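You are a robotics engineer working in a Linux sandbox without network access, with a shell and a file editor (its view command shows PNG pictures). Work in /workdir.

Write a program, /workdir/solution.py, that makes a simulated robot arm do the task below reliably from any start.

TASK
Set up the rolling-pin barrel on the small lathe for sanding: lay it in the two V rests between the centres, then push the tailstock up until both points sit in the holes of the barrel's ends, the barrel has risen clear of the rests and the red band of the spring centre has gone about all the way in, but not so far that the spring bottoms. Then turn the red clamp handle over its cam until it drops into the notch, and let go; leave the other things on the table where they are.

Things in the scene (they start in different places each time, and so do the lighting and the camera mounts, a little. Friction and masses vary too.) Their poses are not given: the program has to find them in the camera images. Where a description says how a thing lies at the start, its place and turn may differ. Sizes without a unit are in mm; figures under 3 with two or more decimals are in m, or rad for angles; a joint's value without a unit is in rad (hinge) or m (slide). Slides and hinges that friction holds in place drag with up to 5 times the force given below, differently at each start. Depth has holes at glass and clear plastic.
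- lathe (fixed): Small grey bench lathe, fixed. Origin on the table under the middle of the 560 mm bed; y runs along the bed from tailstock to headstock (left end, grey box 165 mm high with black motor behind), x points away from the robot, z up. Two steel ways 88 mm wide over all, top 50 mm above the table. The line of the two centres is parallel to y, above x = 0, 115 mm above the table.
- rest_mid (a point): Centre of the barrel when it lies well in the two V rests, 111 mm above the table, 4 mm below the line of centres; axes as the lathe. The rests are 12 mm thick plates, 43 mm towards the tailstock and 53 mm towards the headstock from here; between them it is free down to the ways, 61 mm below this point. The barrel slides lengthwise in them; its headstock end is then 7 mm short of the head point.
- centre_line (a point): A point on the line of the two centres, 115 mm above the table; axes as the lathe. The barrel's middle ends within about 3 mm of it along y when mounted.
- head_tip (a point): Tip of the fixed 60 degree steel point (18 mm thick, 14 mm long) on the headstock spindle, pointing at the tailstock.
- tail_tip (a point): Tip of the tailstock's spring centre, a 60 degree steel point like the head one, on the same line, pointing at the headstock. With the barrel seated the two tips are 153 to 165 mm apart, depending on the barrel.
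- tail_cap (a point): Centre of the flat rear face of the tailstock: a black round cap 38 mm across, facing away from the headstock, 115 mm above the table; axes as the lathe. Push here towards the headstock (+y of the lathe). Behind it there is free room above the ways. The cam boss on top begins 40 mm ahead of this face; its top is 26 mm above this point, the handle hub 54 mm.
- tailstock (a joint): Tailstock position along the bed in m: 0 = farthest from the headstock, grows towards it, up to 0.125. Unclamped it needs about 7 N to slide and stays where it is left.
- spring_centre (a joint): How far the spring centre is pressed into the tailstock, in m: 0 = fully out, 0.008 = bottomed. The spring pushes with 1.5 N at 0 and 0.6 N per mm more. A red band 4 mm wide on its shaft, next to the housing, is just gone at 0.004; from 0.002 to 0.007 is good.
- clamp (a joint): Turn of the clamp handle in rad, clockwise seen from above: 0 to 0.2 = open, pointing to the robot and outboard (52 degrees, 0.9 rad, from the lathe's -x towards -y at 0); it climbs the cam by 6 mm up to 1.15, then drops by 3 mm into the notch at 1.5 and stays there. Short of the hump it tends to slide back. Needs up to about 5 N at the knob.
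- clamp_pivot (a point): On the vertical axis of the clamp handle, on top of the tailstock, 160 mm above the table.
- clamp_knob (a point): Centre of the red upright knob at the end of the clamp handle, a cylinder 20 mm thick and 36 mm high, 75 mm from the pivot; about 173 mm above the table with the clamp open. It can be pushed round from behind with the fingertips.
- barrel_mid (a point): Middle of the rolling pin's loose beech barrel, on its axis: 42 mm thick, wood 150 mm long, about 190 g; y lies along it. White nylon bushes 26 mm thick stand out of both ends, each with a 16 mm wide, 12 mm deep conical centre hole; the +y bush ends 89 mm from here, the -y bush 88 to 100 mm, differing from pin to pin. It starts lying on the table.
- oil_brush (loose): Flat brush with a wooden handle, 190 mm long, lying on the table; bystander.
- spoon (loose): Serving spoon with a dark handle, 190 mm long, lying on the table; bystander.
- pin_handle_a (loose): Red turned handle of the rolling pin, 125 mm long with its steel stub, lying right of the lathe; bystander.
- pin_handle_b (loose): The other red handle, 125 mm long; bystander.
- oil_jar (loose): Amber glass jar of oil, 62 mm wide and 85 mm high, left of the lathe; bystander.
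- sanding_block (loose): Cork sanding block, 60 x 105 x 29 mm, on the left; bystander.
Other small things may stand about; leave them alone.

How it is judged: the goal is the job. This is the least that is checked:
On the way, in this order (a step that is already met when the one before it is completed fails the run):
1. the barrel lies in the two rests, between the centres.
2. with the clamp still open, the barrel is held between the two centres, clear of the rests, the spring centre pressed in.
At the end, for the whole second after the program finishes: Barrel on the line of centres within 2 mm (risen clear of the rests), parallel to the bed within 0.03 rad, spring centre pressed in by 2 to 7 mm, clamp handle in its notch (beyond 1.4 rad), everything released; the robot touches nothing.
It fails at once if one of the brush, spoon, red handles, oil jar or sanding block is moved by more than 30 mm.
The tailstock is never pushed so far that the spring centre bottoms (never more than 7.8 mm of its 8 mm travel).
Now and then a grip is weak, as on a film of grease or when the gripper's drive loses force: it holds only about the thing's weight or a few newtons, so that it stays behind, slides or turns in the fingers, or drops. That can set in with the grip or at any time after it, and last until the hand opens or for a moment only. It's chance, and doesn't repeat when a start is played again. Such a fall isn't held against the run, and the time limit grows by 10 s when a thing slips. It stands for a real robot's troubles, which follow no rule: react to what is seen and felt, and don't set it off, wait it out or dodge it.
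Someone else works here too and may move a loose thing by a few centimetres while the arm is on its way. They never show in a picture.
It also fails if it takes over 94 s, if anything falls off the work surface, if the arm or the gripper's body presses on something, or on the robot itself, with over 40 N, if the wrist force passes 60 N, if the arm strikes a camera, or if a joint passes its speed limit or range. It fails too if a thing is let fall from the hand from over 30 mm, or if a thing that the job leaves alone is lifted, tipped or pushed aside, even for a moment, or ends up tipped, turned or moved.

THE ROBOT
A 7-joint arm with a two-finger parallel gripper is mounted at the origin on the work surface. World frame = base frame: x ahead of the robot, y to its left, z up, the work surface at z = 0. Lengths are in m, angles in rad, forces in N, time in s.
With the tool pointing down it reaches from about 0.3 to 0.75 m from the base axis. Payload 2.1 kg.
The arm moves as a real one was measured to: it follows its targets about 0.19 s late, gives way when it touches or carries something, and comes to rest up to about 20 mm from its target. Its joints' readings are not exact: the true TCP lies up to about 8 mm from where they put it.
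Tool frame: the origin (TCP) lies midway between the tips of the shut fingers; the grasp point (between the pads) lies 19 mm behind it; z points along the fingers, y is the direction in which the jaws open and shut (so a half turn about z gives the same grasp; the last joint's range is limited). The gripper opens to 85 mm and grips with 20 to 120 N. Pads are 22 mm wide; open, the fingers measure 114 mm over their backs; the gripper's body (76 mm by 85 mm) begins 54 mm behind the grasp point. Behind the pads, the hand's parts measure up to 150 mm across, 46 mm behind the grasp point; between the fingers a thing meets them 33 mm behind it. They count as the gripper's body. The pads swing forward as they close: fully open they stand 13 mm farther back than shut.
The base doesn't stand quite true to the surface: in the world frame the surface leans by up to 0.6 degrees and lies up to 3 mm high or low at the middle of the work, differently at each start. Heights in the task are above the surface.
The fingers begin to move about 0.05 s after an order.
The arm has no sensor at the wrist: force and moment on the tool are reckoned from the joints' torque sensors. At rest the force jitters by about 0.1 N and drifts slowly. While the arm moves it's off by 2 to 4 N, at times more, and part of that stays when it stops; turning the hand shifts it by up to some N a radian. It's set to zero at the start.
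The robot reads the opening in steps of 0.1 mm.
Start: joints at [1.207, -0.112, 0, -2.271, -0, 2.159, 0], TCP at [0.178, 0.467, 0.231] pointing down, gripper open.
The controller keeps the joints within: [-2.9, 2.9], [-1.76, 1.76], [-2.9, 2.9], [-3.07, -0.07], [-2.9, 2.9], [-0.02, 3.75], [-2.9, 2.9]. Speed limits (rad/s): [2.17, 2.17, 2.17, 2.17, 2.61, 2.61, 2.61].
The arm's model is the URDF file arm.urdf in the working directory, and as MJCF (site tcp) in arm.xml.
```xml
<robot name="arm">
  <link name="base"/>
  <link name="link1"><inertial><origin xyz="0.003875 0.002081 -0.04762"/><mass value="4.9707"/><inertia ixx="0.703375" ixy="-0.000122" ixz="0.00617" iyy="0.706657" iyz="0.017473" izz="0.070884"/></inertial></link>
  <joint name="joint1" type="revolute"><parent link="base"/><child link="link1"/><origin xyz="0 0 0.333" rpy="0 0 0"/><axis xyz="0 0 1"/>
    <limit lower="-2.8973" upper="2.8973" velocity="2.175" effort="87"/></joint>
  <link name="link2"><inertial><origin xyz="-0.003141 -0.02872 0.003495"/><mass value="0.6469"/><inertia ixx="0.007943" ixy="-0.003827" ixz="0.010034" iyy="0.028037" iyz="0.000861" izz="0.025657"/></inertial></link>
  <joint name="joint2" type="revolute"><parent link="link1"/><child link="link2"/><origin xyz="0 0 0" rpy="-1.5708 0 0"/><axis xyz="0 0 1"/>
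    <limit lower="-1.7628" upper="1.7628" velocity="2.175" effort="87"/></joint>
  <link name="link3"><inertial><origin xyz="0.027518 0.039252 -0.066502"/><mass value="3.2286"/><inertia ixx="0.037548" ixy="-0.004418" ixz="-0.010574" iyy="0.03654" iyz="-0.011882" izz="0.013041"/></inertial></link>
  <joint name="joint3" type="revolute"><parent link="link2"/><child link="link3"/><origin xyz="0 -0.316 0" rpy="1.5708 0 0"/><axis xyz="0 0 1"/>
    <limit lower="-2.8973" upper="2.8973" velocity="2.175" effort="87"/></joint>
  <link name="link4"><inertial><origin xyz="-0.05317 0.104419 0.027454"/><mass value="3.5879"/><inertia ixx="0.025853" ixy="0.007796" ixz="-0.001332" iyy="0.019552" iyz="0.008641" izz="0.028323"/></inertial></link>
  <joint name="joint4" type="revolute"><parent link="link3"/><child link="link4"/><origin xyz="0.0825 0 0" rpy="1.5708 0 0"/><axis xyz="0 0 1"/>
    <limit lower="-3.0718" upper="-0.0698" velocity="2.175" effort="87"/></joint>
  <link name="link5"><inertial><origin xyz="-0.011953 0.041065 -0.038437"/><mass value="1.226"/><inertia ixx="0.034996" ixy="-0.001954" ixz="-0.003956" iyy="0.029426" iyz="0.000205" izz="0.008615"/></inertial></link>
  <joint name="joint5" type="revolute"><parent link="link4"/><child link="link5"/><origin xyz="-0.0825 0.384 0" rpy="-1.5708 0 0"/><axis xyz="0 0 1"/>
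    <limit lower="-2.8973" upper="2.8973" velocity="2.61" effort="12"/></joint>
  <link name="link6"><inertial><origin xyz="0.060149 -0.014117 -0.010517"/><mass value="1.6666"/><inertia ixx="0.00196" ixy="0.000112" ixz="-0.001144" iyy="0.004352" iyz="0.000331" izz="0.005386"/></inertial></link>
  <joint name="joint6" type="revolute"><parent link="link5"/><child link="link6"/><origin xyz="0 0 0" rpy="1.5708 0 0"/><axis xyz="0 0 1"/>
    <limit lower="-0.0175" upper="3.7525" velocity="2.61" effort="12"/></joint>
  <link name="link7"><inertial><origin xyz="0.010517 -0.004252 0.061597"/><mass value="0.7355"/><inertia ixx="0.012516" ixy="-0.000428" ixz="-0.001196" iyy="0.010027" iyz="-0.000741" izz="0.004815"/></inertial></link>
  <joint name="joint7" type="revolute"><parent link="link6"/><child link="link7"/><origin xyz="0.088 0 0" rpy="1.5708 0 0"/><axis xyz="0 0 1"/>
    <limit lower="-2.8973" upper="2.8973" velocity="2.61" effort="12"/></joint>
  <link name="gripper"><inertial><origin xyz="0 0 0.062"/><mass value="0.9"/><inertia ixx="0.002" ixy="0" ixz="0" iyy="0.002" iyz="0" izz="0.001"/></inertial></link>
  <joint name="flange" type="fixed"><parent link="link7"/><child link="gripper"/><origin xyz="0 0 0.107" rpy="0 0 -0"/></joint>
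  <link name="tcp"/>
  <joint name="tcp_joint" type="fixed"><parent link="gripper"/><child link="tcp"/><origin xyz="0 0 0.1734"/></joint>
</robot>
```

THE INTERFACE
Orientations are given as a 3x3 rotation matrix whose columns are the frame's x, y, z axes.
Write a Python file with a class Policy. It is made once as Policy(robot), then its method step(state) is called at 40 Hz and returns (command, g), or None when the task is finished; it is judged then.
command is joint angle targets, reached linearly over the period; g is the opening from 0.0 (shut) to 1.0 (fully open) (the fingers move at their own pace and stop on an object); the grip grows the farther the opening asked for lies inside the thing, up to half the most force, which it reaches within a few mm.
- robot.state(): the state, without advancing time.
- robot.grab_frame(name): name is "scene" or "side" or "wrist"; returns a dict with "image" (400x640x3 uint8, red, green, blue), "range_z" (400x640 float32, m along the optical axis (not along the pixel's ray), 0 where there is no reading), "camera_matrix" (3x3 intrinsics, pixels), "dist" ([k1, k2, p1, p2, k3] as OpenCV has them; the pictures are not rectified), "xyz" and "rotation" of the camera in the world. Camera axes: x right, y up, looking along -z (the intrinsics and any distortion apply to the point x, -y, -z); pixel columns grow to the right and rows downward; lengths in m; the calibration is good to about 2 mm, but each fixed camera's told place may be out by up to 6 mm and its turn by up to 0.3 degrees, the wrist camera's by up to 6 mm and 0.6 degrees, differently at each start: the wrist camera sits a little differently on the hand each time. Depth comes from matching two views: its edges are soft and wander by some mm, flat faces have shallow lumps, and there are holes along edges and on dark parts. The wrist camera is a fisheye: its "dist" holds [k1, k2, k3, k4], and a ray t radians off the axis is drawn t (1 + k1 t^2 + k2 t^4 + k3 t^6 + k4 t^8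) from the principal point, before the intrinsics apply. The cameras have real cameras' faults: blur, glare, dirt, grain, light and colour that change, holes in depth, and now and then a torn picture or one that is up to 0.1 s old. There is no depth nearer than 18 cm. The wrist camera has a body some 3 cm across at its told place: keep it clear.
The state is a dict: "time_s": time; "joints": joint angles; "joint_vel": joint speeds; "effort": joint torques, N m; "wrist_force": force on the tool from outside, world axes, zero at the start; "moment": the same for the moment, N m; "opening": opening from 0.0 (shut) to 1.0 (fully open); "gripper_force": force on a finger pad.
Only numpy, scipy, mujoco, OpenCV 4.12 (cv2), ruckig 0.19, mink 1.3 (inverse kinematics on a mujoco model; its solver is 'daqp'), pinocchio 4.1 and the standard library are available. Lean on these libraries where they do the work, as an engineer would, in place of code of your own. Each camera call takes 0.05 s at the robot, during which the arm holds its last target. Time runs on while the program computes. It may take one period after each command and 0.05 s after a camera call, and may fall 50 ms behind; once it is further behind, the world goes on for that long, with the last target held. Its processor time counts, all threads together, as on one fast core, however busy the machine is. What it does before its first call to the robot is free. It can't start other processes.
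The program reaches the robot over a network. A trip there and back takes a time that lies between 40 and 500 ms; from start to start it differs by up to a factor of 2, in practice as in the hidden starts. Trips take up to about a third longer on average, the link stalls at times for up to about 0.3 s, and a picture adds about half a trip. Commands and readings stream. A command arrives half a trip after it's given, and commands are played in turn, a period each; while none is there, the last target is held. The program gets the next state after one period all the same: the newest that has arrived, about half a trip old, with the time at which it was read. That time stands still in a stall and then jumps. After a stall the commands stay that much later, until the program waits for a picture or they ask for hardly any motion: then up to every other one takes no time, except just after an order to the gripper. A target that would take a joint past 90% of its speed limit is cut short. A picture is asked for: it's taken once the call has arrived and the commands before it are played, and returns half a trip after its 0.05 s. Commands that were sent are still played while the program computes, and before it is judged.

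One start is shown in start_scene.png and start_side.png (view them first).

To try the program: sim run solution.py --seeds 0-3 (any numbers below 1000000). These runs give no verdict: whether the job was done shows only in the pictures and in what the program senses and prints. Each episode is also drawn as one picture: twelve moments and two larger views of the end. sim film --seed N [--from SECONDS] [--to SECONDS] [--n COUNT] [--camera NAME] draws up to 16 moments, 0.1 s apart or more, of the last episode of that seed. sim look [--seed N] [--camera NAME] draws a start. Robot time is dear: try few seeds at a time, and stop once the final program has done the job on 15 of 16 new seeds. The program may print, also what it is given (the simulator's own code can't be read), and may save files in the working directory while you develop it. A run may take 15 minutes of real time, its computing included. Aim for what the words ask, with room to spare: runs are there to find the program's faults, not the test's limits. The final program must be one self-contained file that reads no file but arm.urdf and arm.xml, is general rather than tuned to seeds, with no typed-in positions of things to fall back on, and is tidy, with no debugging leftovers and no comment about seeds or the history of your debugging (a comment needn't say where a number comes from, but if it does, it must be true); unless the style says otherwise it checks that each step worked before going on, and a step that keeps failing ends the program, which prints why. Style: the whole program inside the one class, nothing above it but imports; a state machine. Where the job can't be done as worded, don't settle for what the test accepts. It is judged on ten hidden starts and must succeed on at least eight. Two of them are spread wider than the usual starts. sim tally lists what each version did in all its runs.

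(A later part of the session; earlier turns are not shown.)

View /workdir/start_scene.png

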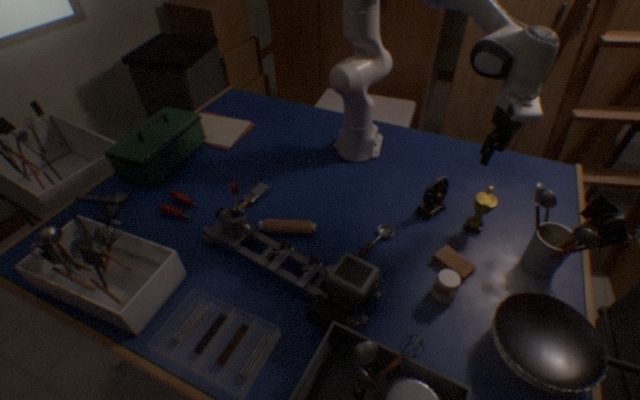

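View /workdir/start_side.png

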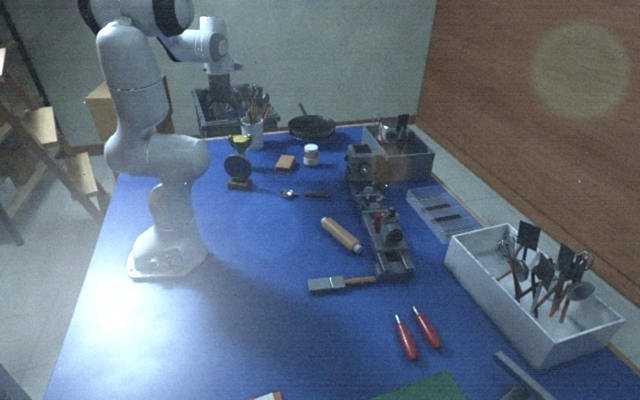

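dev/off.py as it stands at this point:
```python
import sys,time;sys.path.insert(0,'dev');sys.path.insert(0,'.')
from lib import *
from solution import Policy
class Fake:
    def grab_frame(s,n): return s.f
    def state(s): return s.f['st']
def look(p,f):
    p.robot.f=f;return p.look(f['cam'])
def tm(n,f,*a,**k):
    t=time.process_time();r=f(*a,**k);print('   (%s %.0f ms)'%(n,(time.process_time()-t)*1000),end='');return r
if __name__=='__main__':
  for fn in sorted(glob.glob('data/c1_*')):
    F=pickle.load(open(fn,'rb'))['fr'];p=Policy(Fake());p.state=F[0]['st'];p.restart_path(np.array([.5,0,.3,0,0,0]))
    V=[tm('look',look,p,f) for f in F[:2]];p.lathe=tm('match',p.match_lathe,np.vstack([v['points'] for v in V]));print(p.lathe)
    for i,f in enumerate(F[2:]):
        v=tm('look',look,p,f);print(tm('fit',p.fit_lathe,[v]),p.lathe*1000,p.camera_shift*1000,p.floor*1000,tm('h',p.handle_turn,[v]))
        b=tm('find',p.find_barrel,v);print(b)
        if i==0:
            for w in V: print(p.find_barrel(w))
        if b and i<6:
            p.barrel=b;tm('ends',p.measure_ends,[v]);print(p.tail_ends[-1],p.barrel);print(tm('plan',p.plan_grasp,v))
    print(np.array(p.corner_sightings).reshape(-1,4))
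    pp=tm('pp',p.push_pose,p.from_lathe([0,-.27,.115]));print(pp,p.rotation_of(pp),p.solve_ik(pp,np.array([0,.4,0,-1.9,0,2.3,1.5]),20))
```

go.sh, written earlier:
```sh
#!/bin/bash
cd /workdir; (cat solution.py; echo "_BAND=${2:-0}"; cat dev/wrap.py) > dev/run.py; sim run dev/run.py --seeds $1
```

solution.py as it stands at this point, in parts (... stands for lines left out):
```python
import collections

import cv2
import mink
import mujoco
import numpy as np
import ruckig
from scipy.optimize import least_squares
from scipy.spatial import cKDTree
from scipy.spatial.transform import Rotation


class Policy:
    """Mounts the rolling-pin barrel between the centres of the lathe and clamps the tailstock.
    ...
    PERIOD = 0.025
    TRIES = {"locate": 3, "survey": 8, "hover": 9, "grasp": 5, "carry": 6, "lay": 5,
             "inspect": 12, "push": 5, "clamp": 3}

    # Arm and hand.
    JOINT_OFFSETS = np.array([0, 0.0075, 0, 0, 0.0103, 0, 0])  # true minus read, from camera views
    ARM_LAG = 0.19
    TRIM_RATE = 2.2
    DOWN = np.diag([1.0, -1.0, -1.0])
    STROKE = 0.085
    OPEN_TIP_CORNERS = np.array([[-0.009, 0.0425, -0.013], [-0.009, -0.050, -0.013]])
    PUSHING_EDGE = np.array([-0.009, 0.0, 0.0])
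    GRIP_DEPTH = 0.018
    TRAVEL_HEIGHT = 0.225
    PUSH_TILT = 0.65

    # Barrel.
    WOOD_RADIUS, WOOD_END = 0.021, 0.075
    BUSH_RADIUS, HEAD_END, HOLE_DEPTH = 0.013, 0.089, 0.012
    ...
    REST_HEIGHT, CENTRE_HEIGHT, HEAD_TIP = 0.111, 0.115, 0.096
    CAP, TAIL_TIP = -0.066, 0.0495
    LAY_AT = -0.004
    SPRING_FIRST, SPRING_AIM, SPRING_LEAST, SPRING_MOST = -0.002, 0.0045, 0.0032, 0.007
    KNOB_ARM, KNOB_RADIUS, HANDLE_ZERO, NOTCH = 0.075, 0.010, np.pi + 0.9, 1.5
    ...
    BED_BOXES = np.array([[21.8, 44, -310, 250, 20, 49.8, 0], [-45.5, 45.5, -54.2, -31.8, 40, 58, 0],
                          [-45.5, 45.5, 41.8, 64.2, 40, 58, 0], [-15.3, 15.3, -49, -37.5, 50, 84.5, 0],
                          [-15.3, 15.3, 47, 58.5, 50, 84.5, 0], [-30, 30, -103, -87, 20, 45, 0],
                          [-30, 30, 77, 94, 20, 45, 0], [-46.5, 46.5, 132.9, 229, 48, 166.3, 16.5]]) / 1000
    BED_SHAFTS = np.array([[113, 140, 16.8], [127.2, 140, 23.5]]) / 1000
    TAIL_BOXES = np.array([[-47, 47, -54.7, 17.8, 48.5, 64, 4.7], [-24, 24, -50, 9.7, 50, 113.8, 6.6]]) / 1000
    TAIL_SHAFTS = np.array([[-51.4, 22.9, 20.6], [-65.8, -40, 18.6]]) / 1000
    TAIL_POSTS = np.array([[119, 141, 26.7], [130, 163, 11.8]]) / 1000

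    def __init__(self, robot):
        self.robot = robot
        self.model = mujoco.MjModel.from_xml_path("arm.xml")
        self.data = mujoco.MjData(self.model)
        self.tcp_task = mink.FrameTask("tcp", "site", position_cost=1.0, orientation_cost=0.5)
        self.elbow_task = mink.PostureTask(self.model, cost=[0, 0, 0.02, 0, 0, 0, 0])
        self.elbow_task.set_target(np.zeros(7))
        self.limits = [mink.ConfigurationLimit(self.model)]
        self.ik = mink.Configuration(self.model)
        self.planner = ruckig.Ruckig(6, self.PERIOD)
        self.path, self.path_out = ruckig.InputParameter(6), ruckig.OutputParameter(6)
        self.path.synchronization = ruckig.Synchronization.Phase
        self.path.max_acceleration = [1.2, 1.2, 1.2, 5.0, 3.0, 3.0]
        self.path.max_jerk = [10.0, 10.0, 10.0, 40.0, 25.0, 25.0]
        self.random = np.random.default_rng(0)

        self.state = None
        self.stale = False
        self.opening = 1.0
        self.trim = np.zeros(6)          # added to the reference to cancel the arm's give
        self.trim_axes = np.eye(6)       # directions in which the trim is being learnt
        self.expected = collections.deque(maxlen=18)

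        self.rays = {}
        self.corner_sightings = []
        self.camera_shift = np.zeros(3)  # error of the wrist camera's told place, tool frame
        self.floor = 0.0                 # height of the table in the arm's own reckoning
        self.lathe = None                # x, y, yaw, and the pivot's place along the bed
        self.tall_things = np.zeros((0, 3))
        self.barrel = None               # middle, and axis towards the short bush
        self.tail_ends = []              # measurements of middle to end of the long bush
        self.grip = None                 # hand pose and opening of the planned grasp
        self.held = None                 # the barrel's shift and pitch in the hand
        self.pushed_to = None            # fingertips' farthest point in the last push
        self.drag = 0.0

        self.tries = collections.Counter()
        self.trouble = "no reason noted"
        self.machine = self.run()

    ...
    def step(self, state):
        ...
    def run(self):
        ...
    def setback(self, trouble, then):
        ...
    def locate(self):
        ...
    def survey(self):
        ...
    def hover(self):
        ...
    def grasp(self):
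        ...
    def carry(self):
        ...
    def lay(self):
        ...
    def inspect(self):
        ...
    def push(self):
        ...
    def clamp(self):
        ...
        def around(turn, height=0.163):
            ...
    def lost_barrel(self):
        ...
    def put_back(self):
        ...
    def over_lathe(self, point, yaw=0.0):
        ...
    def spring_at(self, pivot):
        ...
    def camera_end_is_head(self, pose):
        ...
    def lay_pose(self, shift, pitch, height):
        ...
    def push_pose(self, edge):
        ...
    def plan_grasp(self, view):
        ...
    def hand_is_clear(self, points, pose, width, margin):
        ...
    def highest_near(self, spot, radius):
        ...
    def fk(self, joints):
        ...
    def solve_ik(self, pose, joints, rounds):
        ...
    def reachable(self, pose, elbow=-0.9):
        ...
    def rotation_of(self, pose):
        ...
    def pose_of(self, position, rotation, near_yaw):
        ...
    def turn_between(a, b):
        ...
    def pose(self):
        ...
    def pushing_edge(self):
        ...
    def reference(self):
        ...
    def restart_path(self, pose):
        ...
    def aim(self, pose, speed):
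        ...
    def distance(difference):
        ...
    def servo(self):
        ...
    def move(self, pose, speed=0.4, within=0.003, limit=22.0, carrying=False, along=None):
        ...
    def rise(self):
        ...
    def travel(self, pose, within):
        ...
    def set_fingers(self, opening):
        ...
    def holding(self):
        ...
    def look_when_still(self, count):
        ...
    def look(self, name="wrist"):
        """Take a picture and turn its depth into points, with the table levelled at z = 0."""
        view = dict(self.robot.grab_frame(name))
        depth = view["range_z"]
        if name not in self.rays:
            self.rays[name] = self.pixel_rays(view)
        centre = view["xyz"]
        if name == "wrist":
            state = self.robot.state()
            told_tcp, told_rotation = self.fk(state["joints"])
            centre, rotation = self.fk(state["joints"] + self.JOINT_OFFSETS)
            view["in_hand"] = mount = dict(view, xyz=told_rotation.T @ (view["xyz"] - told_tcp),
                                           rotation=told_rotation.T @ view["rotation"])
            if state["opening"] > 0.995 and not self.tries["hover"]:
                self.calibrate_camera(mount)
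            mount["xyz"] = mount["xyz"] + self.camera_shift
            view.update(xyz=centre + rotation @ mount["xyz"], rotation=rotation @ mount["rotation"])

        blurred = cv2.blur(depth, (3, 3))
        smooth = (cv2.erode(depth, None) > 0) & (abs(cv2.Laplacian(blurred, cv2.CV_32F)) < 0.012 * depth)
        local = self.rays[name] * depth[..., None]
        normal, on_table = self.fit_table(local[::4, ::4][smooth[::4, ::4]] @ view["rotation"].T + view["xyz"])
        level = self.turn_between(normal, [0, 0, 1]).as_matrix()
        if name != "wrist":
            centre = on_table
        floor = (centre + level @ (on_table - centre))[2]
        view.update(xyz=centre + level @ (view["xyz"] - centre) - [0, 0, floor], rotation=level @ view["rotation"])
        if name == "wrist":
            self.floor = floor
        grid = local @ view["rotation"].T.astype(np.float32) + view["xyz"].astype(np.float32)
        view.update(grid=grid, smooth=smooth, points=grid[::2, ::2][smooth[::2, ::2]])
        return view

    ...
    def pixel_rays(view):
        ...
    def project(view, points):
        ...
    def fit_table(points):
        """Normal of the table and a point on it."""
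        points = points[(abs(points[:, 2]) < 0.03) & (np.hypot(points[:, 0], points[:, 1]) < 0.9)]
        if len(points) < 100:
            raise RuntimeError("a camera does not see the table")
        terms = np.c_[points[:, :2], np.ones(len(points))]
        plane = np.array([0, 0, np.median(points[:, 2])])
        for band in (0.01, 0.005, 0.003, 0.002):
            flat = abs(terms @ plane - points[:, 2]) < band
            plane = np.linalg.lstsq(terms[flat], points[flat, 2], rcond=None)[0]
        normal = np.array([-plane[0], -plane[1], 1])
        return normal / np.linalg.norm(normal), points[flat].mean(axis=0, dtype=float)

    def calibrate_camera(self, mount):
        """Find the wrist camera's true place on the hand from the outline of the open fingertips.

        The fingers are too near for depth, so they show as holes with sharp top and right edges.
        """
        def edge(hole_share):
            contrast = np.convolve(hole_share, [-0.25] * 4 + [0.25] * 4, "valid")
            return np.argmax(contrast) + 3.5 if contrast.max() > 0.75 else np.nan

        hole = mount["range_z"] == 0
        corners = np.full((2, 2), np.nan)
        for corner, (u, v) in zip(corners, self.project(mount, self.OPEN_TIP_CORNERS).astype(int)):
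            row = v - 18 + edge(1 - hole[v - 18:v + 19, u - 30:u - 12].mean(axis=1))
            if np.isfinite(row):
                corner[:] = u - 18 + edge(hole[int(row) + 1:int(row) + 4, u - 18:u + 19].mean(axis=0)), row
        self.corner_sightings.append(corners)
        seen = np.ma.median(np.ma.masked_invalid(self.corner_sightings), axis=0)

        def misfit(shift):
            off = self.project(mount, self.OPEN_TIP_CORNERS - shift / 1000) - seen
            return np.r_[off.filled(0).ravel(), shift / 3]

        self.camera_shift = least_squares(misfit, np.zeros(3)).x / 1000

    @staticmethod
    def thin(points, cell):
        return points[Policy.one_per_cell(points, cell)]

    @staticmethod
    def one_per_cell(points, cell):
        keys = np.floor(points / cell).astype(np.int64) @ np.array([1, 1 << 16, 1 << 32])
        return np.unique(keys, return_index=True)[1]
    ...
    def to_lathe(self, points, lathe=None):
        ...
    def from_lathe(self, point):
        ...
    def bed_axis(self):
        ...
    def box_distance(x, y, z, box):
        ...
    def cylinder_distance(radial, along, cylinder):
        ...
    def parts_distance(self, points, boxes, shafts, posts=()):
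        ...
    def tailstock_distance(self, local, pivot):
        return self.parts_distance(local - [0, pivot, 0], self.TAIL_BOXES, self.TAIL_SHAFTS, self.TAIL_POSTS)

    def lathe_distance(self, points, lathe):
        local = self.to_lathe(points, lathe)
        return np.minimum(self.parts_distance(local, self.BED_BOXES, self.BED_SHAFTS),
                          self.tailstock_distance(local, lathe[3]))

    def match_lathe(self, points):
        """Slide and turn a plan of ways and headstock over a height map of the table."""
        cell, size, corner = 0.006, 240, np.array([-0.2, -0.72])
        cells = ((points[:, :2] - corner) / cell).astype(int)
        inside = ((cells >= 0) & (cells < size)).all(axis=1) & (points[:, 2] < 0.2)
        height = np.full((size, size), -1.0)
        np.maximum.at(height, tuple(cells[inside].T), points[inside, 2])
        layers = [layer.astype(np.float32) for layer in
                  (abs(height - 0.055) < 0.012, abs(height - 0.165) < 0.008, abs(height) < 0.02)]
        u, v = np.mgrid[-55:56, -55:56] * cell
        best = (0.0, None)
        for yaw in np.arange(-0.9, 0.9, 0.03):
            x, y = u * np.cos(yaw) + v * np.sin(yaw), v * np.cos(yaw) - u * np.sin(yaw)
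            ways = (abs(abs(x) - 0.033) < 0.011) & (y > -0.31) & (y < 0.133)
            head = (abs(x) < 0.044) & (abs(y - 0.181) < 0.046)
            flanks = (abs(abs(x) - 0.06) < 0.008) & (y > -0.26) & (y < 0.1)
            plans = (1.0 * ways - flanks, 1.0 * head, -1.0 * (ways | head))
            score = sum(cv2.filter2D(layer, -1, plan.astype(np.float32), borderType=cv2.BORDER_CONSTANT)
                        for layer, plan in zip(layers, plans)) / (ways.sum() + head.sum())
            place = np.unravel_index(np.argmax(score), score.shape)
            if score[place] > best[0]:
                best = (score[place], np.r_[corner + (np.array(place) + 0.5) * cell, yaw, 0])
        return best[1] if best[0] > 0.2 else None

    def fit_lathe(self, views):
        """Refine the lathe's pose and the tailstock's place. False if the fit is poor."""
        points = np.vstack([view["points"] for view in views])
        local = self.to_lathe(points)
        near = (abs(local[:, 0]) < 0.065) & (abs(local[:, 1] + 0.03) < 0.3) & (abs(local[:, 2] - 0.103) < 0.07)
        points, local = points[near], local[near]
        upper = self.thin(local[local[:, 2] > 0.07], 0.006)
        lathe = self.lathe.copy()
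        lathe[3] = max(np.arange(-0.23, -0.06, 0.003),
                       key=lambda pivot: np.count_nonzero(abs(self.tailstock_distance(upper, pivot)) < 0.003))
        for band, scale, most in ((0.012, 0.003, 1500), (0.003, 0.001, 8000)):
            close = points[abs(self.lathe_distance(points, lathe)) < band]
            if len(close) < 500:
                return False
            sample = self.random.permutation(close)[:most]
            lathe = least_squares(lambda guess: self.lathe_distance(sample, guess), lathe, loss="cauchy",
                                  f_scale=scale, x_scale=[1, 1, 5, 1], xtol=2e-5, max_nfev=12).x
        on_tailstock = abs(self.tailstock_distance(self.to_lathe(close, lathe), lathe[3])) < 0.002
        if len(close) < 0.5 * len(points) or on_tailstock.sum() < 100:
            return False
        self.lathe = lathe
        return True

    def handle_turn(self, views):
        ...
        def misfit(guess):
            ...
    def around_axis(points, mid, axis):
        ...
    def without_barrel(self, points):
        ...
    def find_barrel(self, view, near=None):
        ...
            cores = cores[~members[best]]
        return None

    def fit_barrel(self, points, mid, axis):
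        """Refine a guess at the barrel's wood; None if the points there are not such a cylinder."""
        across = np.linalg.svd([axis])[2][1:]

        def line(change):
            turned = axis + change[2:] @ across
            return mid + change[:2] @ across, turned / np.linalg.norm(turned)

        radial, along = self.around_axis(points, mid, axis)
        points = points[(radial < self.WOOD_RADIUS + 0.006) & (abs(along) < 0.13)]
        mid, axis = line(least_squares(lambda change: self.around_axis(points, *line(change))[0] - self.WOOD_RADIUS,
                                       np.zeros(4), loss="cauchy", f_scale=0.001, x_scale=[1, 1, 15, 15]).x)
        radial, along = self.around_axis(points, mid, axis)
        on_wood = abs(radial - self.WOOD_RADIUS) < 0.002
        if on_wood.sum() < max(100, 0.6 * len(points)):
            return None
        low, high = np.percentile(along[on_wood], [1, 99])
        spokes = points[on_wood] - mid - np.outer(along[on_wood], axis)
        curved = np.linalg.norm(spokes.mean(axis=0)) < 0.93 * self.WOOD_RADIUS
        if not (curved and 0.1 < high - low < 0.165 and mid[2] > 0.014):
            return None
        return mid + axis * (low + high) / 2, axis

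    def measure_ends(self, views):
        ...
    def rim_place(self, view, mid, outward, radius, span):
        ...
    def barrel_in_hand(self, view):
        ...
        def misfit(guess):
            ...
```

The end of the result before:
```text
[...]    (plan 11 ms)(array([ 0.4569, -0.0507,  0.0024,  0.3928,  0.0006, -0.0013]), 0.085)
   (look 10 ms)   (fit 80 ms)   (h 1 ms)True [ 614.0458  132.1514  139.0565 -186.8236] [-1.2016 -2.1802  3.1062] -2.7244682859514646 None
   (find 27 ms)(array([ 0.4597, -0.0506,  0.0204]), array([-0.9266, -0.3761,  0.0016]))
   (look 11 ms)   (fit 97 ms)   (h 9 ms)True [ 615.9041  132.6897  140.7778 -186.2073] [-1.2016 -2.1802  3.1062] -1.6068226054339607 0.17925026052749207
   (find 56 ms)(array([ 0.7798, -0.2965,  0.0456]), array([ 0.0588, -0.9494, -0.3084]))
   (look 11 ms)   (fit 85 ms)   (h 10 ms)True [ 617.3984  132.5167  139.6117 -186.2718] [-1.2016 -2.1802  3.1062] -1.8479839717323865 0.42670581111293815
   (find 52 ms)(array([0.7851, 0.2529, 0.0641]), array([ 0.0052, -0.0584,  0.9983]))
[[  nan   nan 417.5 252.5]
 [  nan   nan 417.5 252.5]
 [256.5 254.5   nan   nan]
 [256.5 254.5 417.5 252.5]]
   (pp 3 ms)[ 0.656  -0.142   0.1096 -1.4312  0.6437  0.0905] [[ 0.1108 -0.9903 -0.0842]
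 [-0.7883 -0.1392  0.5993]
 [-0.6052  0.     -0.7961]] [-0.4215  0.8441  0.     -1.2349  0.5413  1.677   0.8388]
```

```bash
cd /workdir; python - <<'E'
s=open('solution.py').read()
def rep(a,b):
    global s
    assert s.count(a)==1,(s.count(a),a); s=s.replace(a,b)
rep("from scipy.optimize","from scipy import fft\nfrom scipy.optimize")
rep("""        self.robot = robot
""","""        self.robot = robot
        cv2.setNumThreads(1)
""")
a=s.index("    def match_lathe"); b=s.index("    def fit_lathe")
s=s[:a]+'''    def lathe_plans(self):
        """Spectra of the lathe's plan at each yaw, for the layers ways, headstock and table."""
        offsets = fft.fftfreq(self.MAP_SIZE) * self.MAP_SIZE * self.MAP_CELL
        u, v = np.meshgrid(offsets, offsets, indexing="ij")
        plans = {}
        for yaw in np.arange(-0.9, 0.9, 0.03):
            x, y = u * np.cos(yaw) + v * np.sin(yaw), v * np.cos(yaw) - u * np.sin(yaw)
            ways = (abs(abs(x) - 0.033) < 0.011) & (y > -0.31) & (y < 0.133)
            head = (abs(x) < 0.044) & (abs(y - 0.181) < 0.046)
            flanks = (abs(abs(x) - 0.06) < 0.008) & (y > -0.26) & (y < 0.1)
            plan = np.array([1.0 * ways - flanks, head, -1.0 * (ways | head)]) / (ways.sum() + head.sum())
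            plans[yaw] = fft.rfft2(plan.astype(np.float32)).conj()
        return plans

    def match_lathe(self, points):
        """Slide and turn the lathe's plan over a height map of the table."""
        corner = np.array([0, -self.MAP_SIZE * self.MAP_CELL / 2])
        cells = np.floor((points[:, :2] - corner) / self.MAP_CELL).astype(int)
        inside = ((cells >= 0) & (cells < self.MAP_SIZE)).all(axis=1) & (points[:, 2] < 0.2)
        height = np.full((self.MAP_SIZE, self.MAP_SIZE), -1, np.float32)
        np.maximum.at(height, tuple(cells[inside].T), points[inside, 2])
        layers = fft.rfft2(np.float32([abs(height - 0.055) < 0.012, abs(height - 0.165) < 0.008, abs(height) < 0.02]))
        best, lathe = 0.2, None
        for yaw, plan in self.plans.items():
            score = fft.irfft2((layers * plan).sum(axis=0))
            place = np.unravel_index(np.argmax(score), score.shape)
            if score[place] > best:
                best, lathe = score[place], np.r_[corner + (np.array(place) + 0.5) * self.MAP_CELL, yaw, 0]
        return lathe

'''+s[b:]
rep("""
    def __init__""","""    MAP_SIZE, MAP_CELL = 216, 0.006

    def __init__""")
rep("""        self.rays = {}
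""","""        self.plans = self.lathe_plans()
        self.rays = {}
        self.last_views = []
""")
rep("-0.050, -0.013","-0.0507, -0.013")
rep('''state["opening"] > 0.995 and not self.tries["hover"]''','''state["opening"] > 0.995 and not self.tries["grasp"]''')
rep("""        self.camera_shift = least_squares(misfit, np.zeros(3)).x / 1000
""","""        shift = least_squares(misfit, np.zeros(3)).x / 1000
        if self.lathe is not None:
            self.lathe[:2] += (self.rotation_of(self.over_lathe([0, 0, 0])) @ (shift - self.camera_shift))[:2]
        self.camera_shift = shift
""")
rep("""        def line(change):
            turned = axis + change[2:] @ across""","""        def line(change):
            turned = axis + change[2:4] @ across""")
rep("""        mid, axis = line(least_squares(lambda change: self.around_axis(points, *line(change))[0] - self.WOOD_RADIUS,
                                       np.zeros(4), loss="cauchy", f_scale=0.001, x_scale=[1, 1, 15, 15]).x)
""","""        if len(points) < 100:
            return None
        fixed = least_squares(lambda change: self.around_axis(points, *line(change))[0] - self.WOOD_RADIUS,
                              np.zeros(4), loss="cauchy", f_scale=0.001, x_scale=[1, 1, 15, 15]).x
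        radius = least_squares(lambda change: self.around_axis(points, *line(change))[0] - change[4],
                               np.r_[fixed, self.WOOD_RADIUS], loss="cauchy", f_scale=0.001,
                               x_scale=[1, 1, 15, 15, 1], max_nfev=15).x[4]
        mid, axis = line(fixed)
""")
rep("""        spokes = points[on_wood] - mid - np.outer(along[on_wood], axis)
        curved = np.linalg.norm(spokes.mean(axis=0)) < 0.93 * self.WOOD_RADIUS
        if not (curved and 0.1 < high - low < 0.165 and mid[2] > 0.014):
""","""        if not (abs(radius - self.WOOD_RADIUS) < 0.004 and 0.1 < high - low < 0.165 and mid[2] > 0.014):
""")
open('solution.py','w').write(s)
E
OMP_NUM_THREADS=1 python dev/off.py | grep -E "match|find|^\(|^None"; dev/go.sh 0-1 1
```

```text
   (look 182 ms)   (look 109 ms)   (match 36 ms)[ 0.627  0.087 -0.15   0.   ]
   (find 59 ms)(array([ 0.3958, -0.1966,  0.0204]), array([-0.7639, -0.6454,  0.0004]))
None
(array([ 0.3873, -0.1998,  0.0198]), array([-0.7605, -0.6493, -0.0089]))
   (find 68 ms)(array([ 0.3955, -0.1967,  0.0206]), array([0.7663, 0.6424, 0.0026]))
   (find 54 ms)(array([ 0.4058, -0.1904,  0.0205]), array([-0.7694, -0.6388,  0.0031]))
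   (find 54 ms)(array([ 0.3991, -0.1988,  0.0206]), array([ 0.7661,  0.6428, -0.0022]))
   (find 33 ms)(array([ 0.396 , -0.1971,  0.0205]), array([ 0.7615,  0.6481, -0.0013]))
   (find 38 ms)(array([ 0.3907, -0.2033,  0.0206]), array([-0.7692, -0.639 , -0.003 ]))
   (find 32 ms)(array([ 0.3983, -0.1982,  0.0205]), array([ 0.7616,  0.648 , -0.0015]))
   (find 111 ms)None
   (find 94 ms)(array([0.6745, 0.2188, 0.0801]), array([ 0.9465, -0.3089,  0.0932]))
   (look 224 ms)   (look 91 ms)   (match 36 ms)[0.615 0.135 0.12  0.   ]
   (find 61 ms)(array([ 0.4591, -0.0515,  0.0204]), array([-0.9274, -0.3741,  0.0014]))
(array([ 0.4596, -0.0481,  0.0197]), array([0.9239, 0.3826, 0.0002]))
(array([ 0.4565, -0.0462,  0.0196]), array([0.9021, 0.4313, 0.0133]))
   (find 62 ms)(array([ 0.4584, -0.0515,  0.0205]), array([-0.9277, -0.3733, -0.0019]))
   (find 54 ms)(array([ 0.4567, -0.0512,  0.0205]), array([-0.9242, -0.3819,  0.002 ]))
   (find 48 ms)(array([ 0.4601, -0.0509,  0.0205]), array([ 0.9239,  0.3826, -0.0003]))
   (find 35 ms)(array([ 0.46  , -0.0491,  0.0205]), array([ 0.9231,  0.3844, -0.0002]))
   (find 36 ms)(array([ 0.4581, -0.0499,  0.0205]), array([-0.9238, -0.3828, -0.0015]))
   (find 35 ms)(array([ 0.4597, -0.0502,  0.0204]), array([ 0.9265,  0.3763, -0.0019]))
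   (find 108 ms)None
   (find 116 ms)None
seed 0: ran (86.38 s, 0.99 s of it while the program computed)
  peaks (forces smoothed over 0.04 s; joint_speed as a share of its limit): {'wrist_N': 15.84, 'joint_speed': 0.9}
  printed:
    [0.0] locate [0.0] survey lathe [ 0.6283  0.0745 -0.1379 -0.1832] cam [-2.3278  3.251   3.1009] floor 1.6 (array([ 0.3963, -0.2002,  0.0206]), array([-0.7701, -0.6379, -0.0026]))
    [2.8] hover [91.2] (array([ 0.3934, -0.1986,  0.0025,  0.7017,  0.    , -0.    ]), 0.085)
    [5.6] grasp [11.8] carry 21.2 s: the barrel has shifted too far in the hand
    [-0.0471 -0.0007  0.1587]
    [21.2] hover [91.2 91.4] (array([ 0.3924, -0.2001,  0.0026,  0.6949,  0.0006, -0.0007]), 0.085)
    [23.0] grasp [29.7] carry [ 0.0023 -0.0017  0.0419]
    [34.3] lay [38.2] inspect 40.1 s: barrel at [ -0.   -5.1 110.4] mm, skew 0.002, spring -73.7 mm, clamp 0.11
    [40.1] push drag 10.4
    [50.1] inspect 52.2 s: barrel at [  0.1  18.  113.5] mm, skew 0.012, spring -2.9 mm, clamp 0.10
    [52.2] push drag 11.7
    [64.8] inspect 67.0 s: barrel at [ -0.   18.6 114.5] mm, skew 0.001, spring 4.5 mm, clamp 0.10
    [67.0] clamp [83.0] inspect 84.3 s: barrel at [  0.   18.5 114.5] mm, skew 0.002, spring 5.5 mm, clamp 1.47
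    The barrel is mounted and the tailstock clamped.
    pid 5823
seed 1: ran (84.85 s, 0.92 s of it while the program computed)
  peaks (forces smoothed over 0.04 s; joint_speed as a share of its limit): {'wrist_N': 17.72, 'joint_speed': 0.58}
  printed:
    [0.0] locate [0.0] survey lathe [ 0.6169  0.1332  0.1414 -0.1866] cam [-1.6951 -2.4302  2.3185] floor -1.7 (array([ 0.4625, -0.0497,  0.0207]), array([-0.924 , -0.3825, -0.0018]))
    [2.6] hover [88.] (array([ 0.4584, -0.0497,  0.0025,  0.3953,  0.    , -0.0001]), 0.085)
    [4.5] grasp [10.0] carry 18.5 s: the barrel has shifted too far in the hand
    [-0.0458  0.0018  0.0303]
    [18.5] hover [88. 88.] (array([ 0.4557, -0.0515,  0.0025,  0.3945, -0.    ,  0.    ]), 0.085)
    [20.0] grasp [25.6] carry 34.6 s: the barrel has shifted too far in the hand
    [-0.049  0.003  0.096]
    [34.6] hover [88. 88. 88.] (array([ 0.4532, -0.0532,  0.0025,  0.3934, -0.0003,  0.0006]), 0.085)
    [35.9] grasp [41.7] carry 50.2 s: the barrel has shifted too far in the hand
    [-0.0481  0.0021  0.106 ]
    [50.2] hover [88. 88. 88. 88.] (array([ 0.4509, -0.0548,  0.0025,  0.3938,  0.0001, -0.0003]), 0.085)
    [51.4] grasp [57.0] carry 65.6 s: the barrel has shifted too far in the hand
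    [-0.0484  0.0016  0.1157]
    [65.6] hover [88. 88. 88. 88. 88.] (array([ 0.4495, -0.0566,  0.0025,  0.3923,  0.0001, -0.0003]), 0.085)
    [67.1] grasp [72.7] carry 81.7 s: the barrel has shifted too far in the hand
    [-0.0487  0.0026  0.1022]
    [81.7] hover [88. 88. 88. 88. 88. 88.] (array([ 0.4468, -0.0576,  0.0025,  0.389 , -0.0002,  0.0006]), 0.085)
    Giving up: step 'grasp' keeps failing; last trouble: the barrel has shifted too far in the hand
    pid 5822
seed 0 drawn, picture: /workdir/pics/film_6_0.png
seed 1 drawn, picture: /workdir/pics/film_6_1.png
2 run
```

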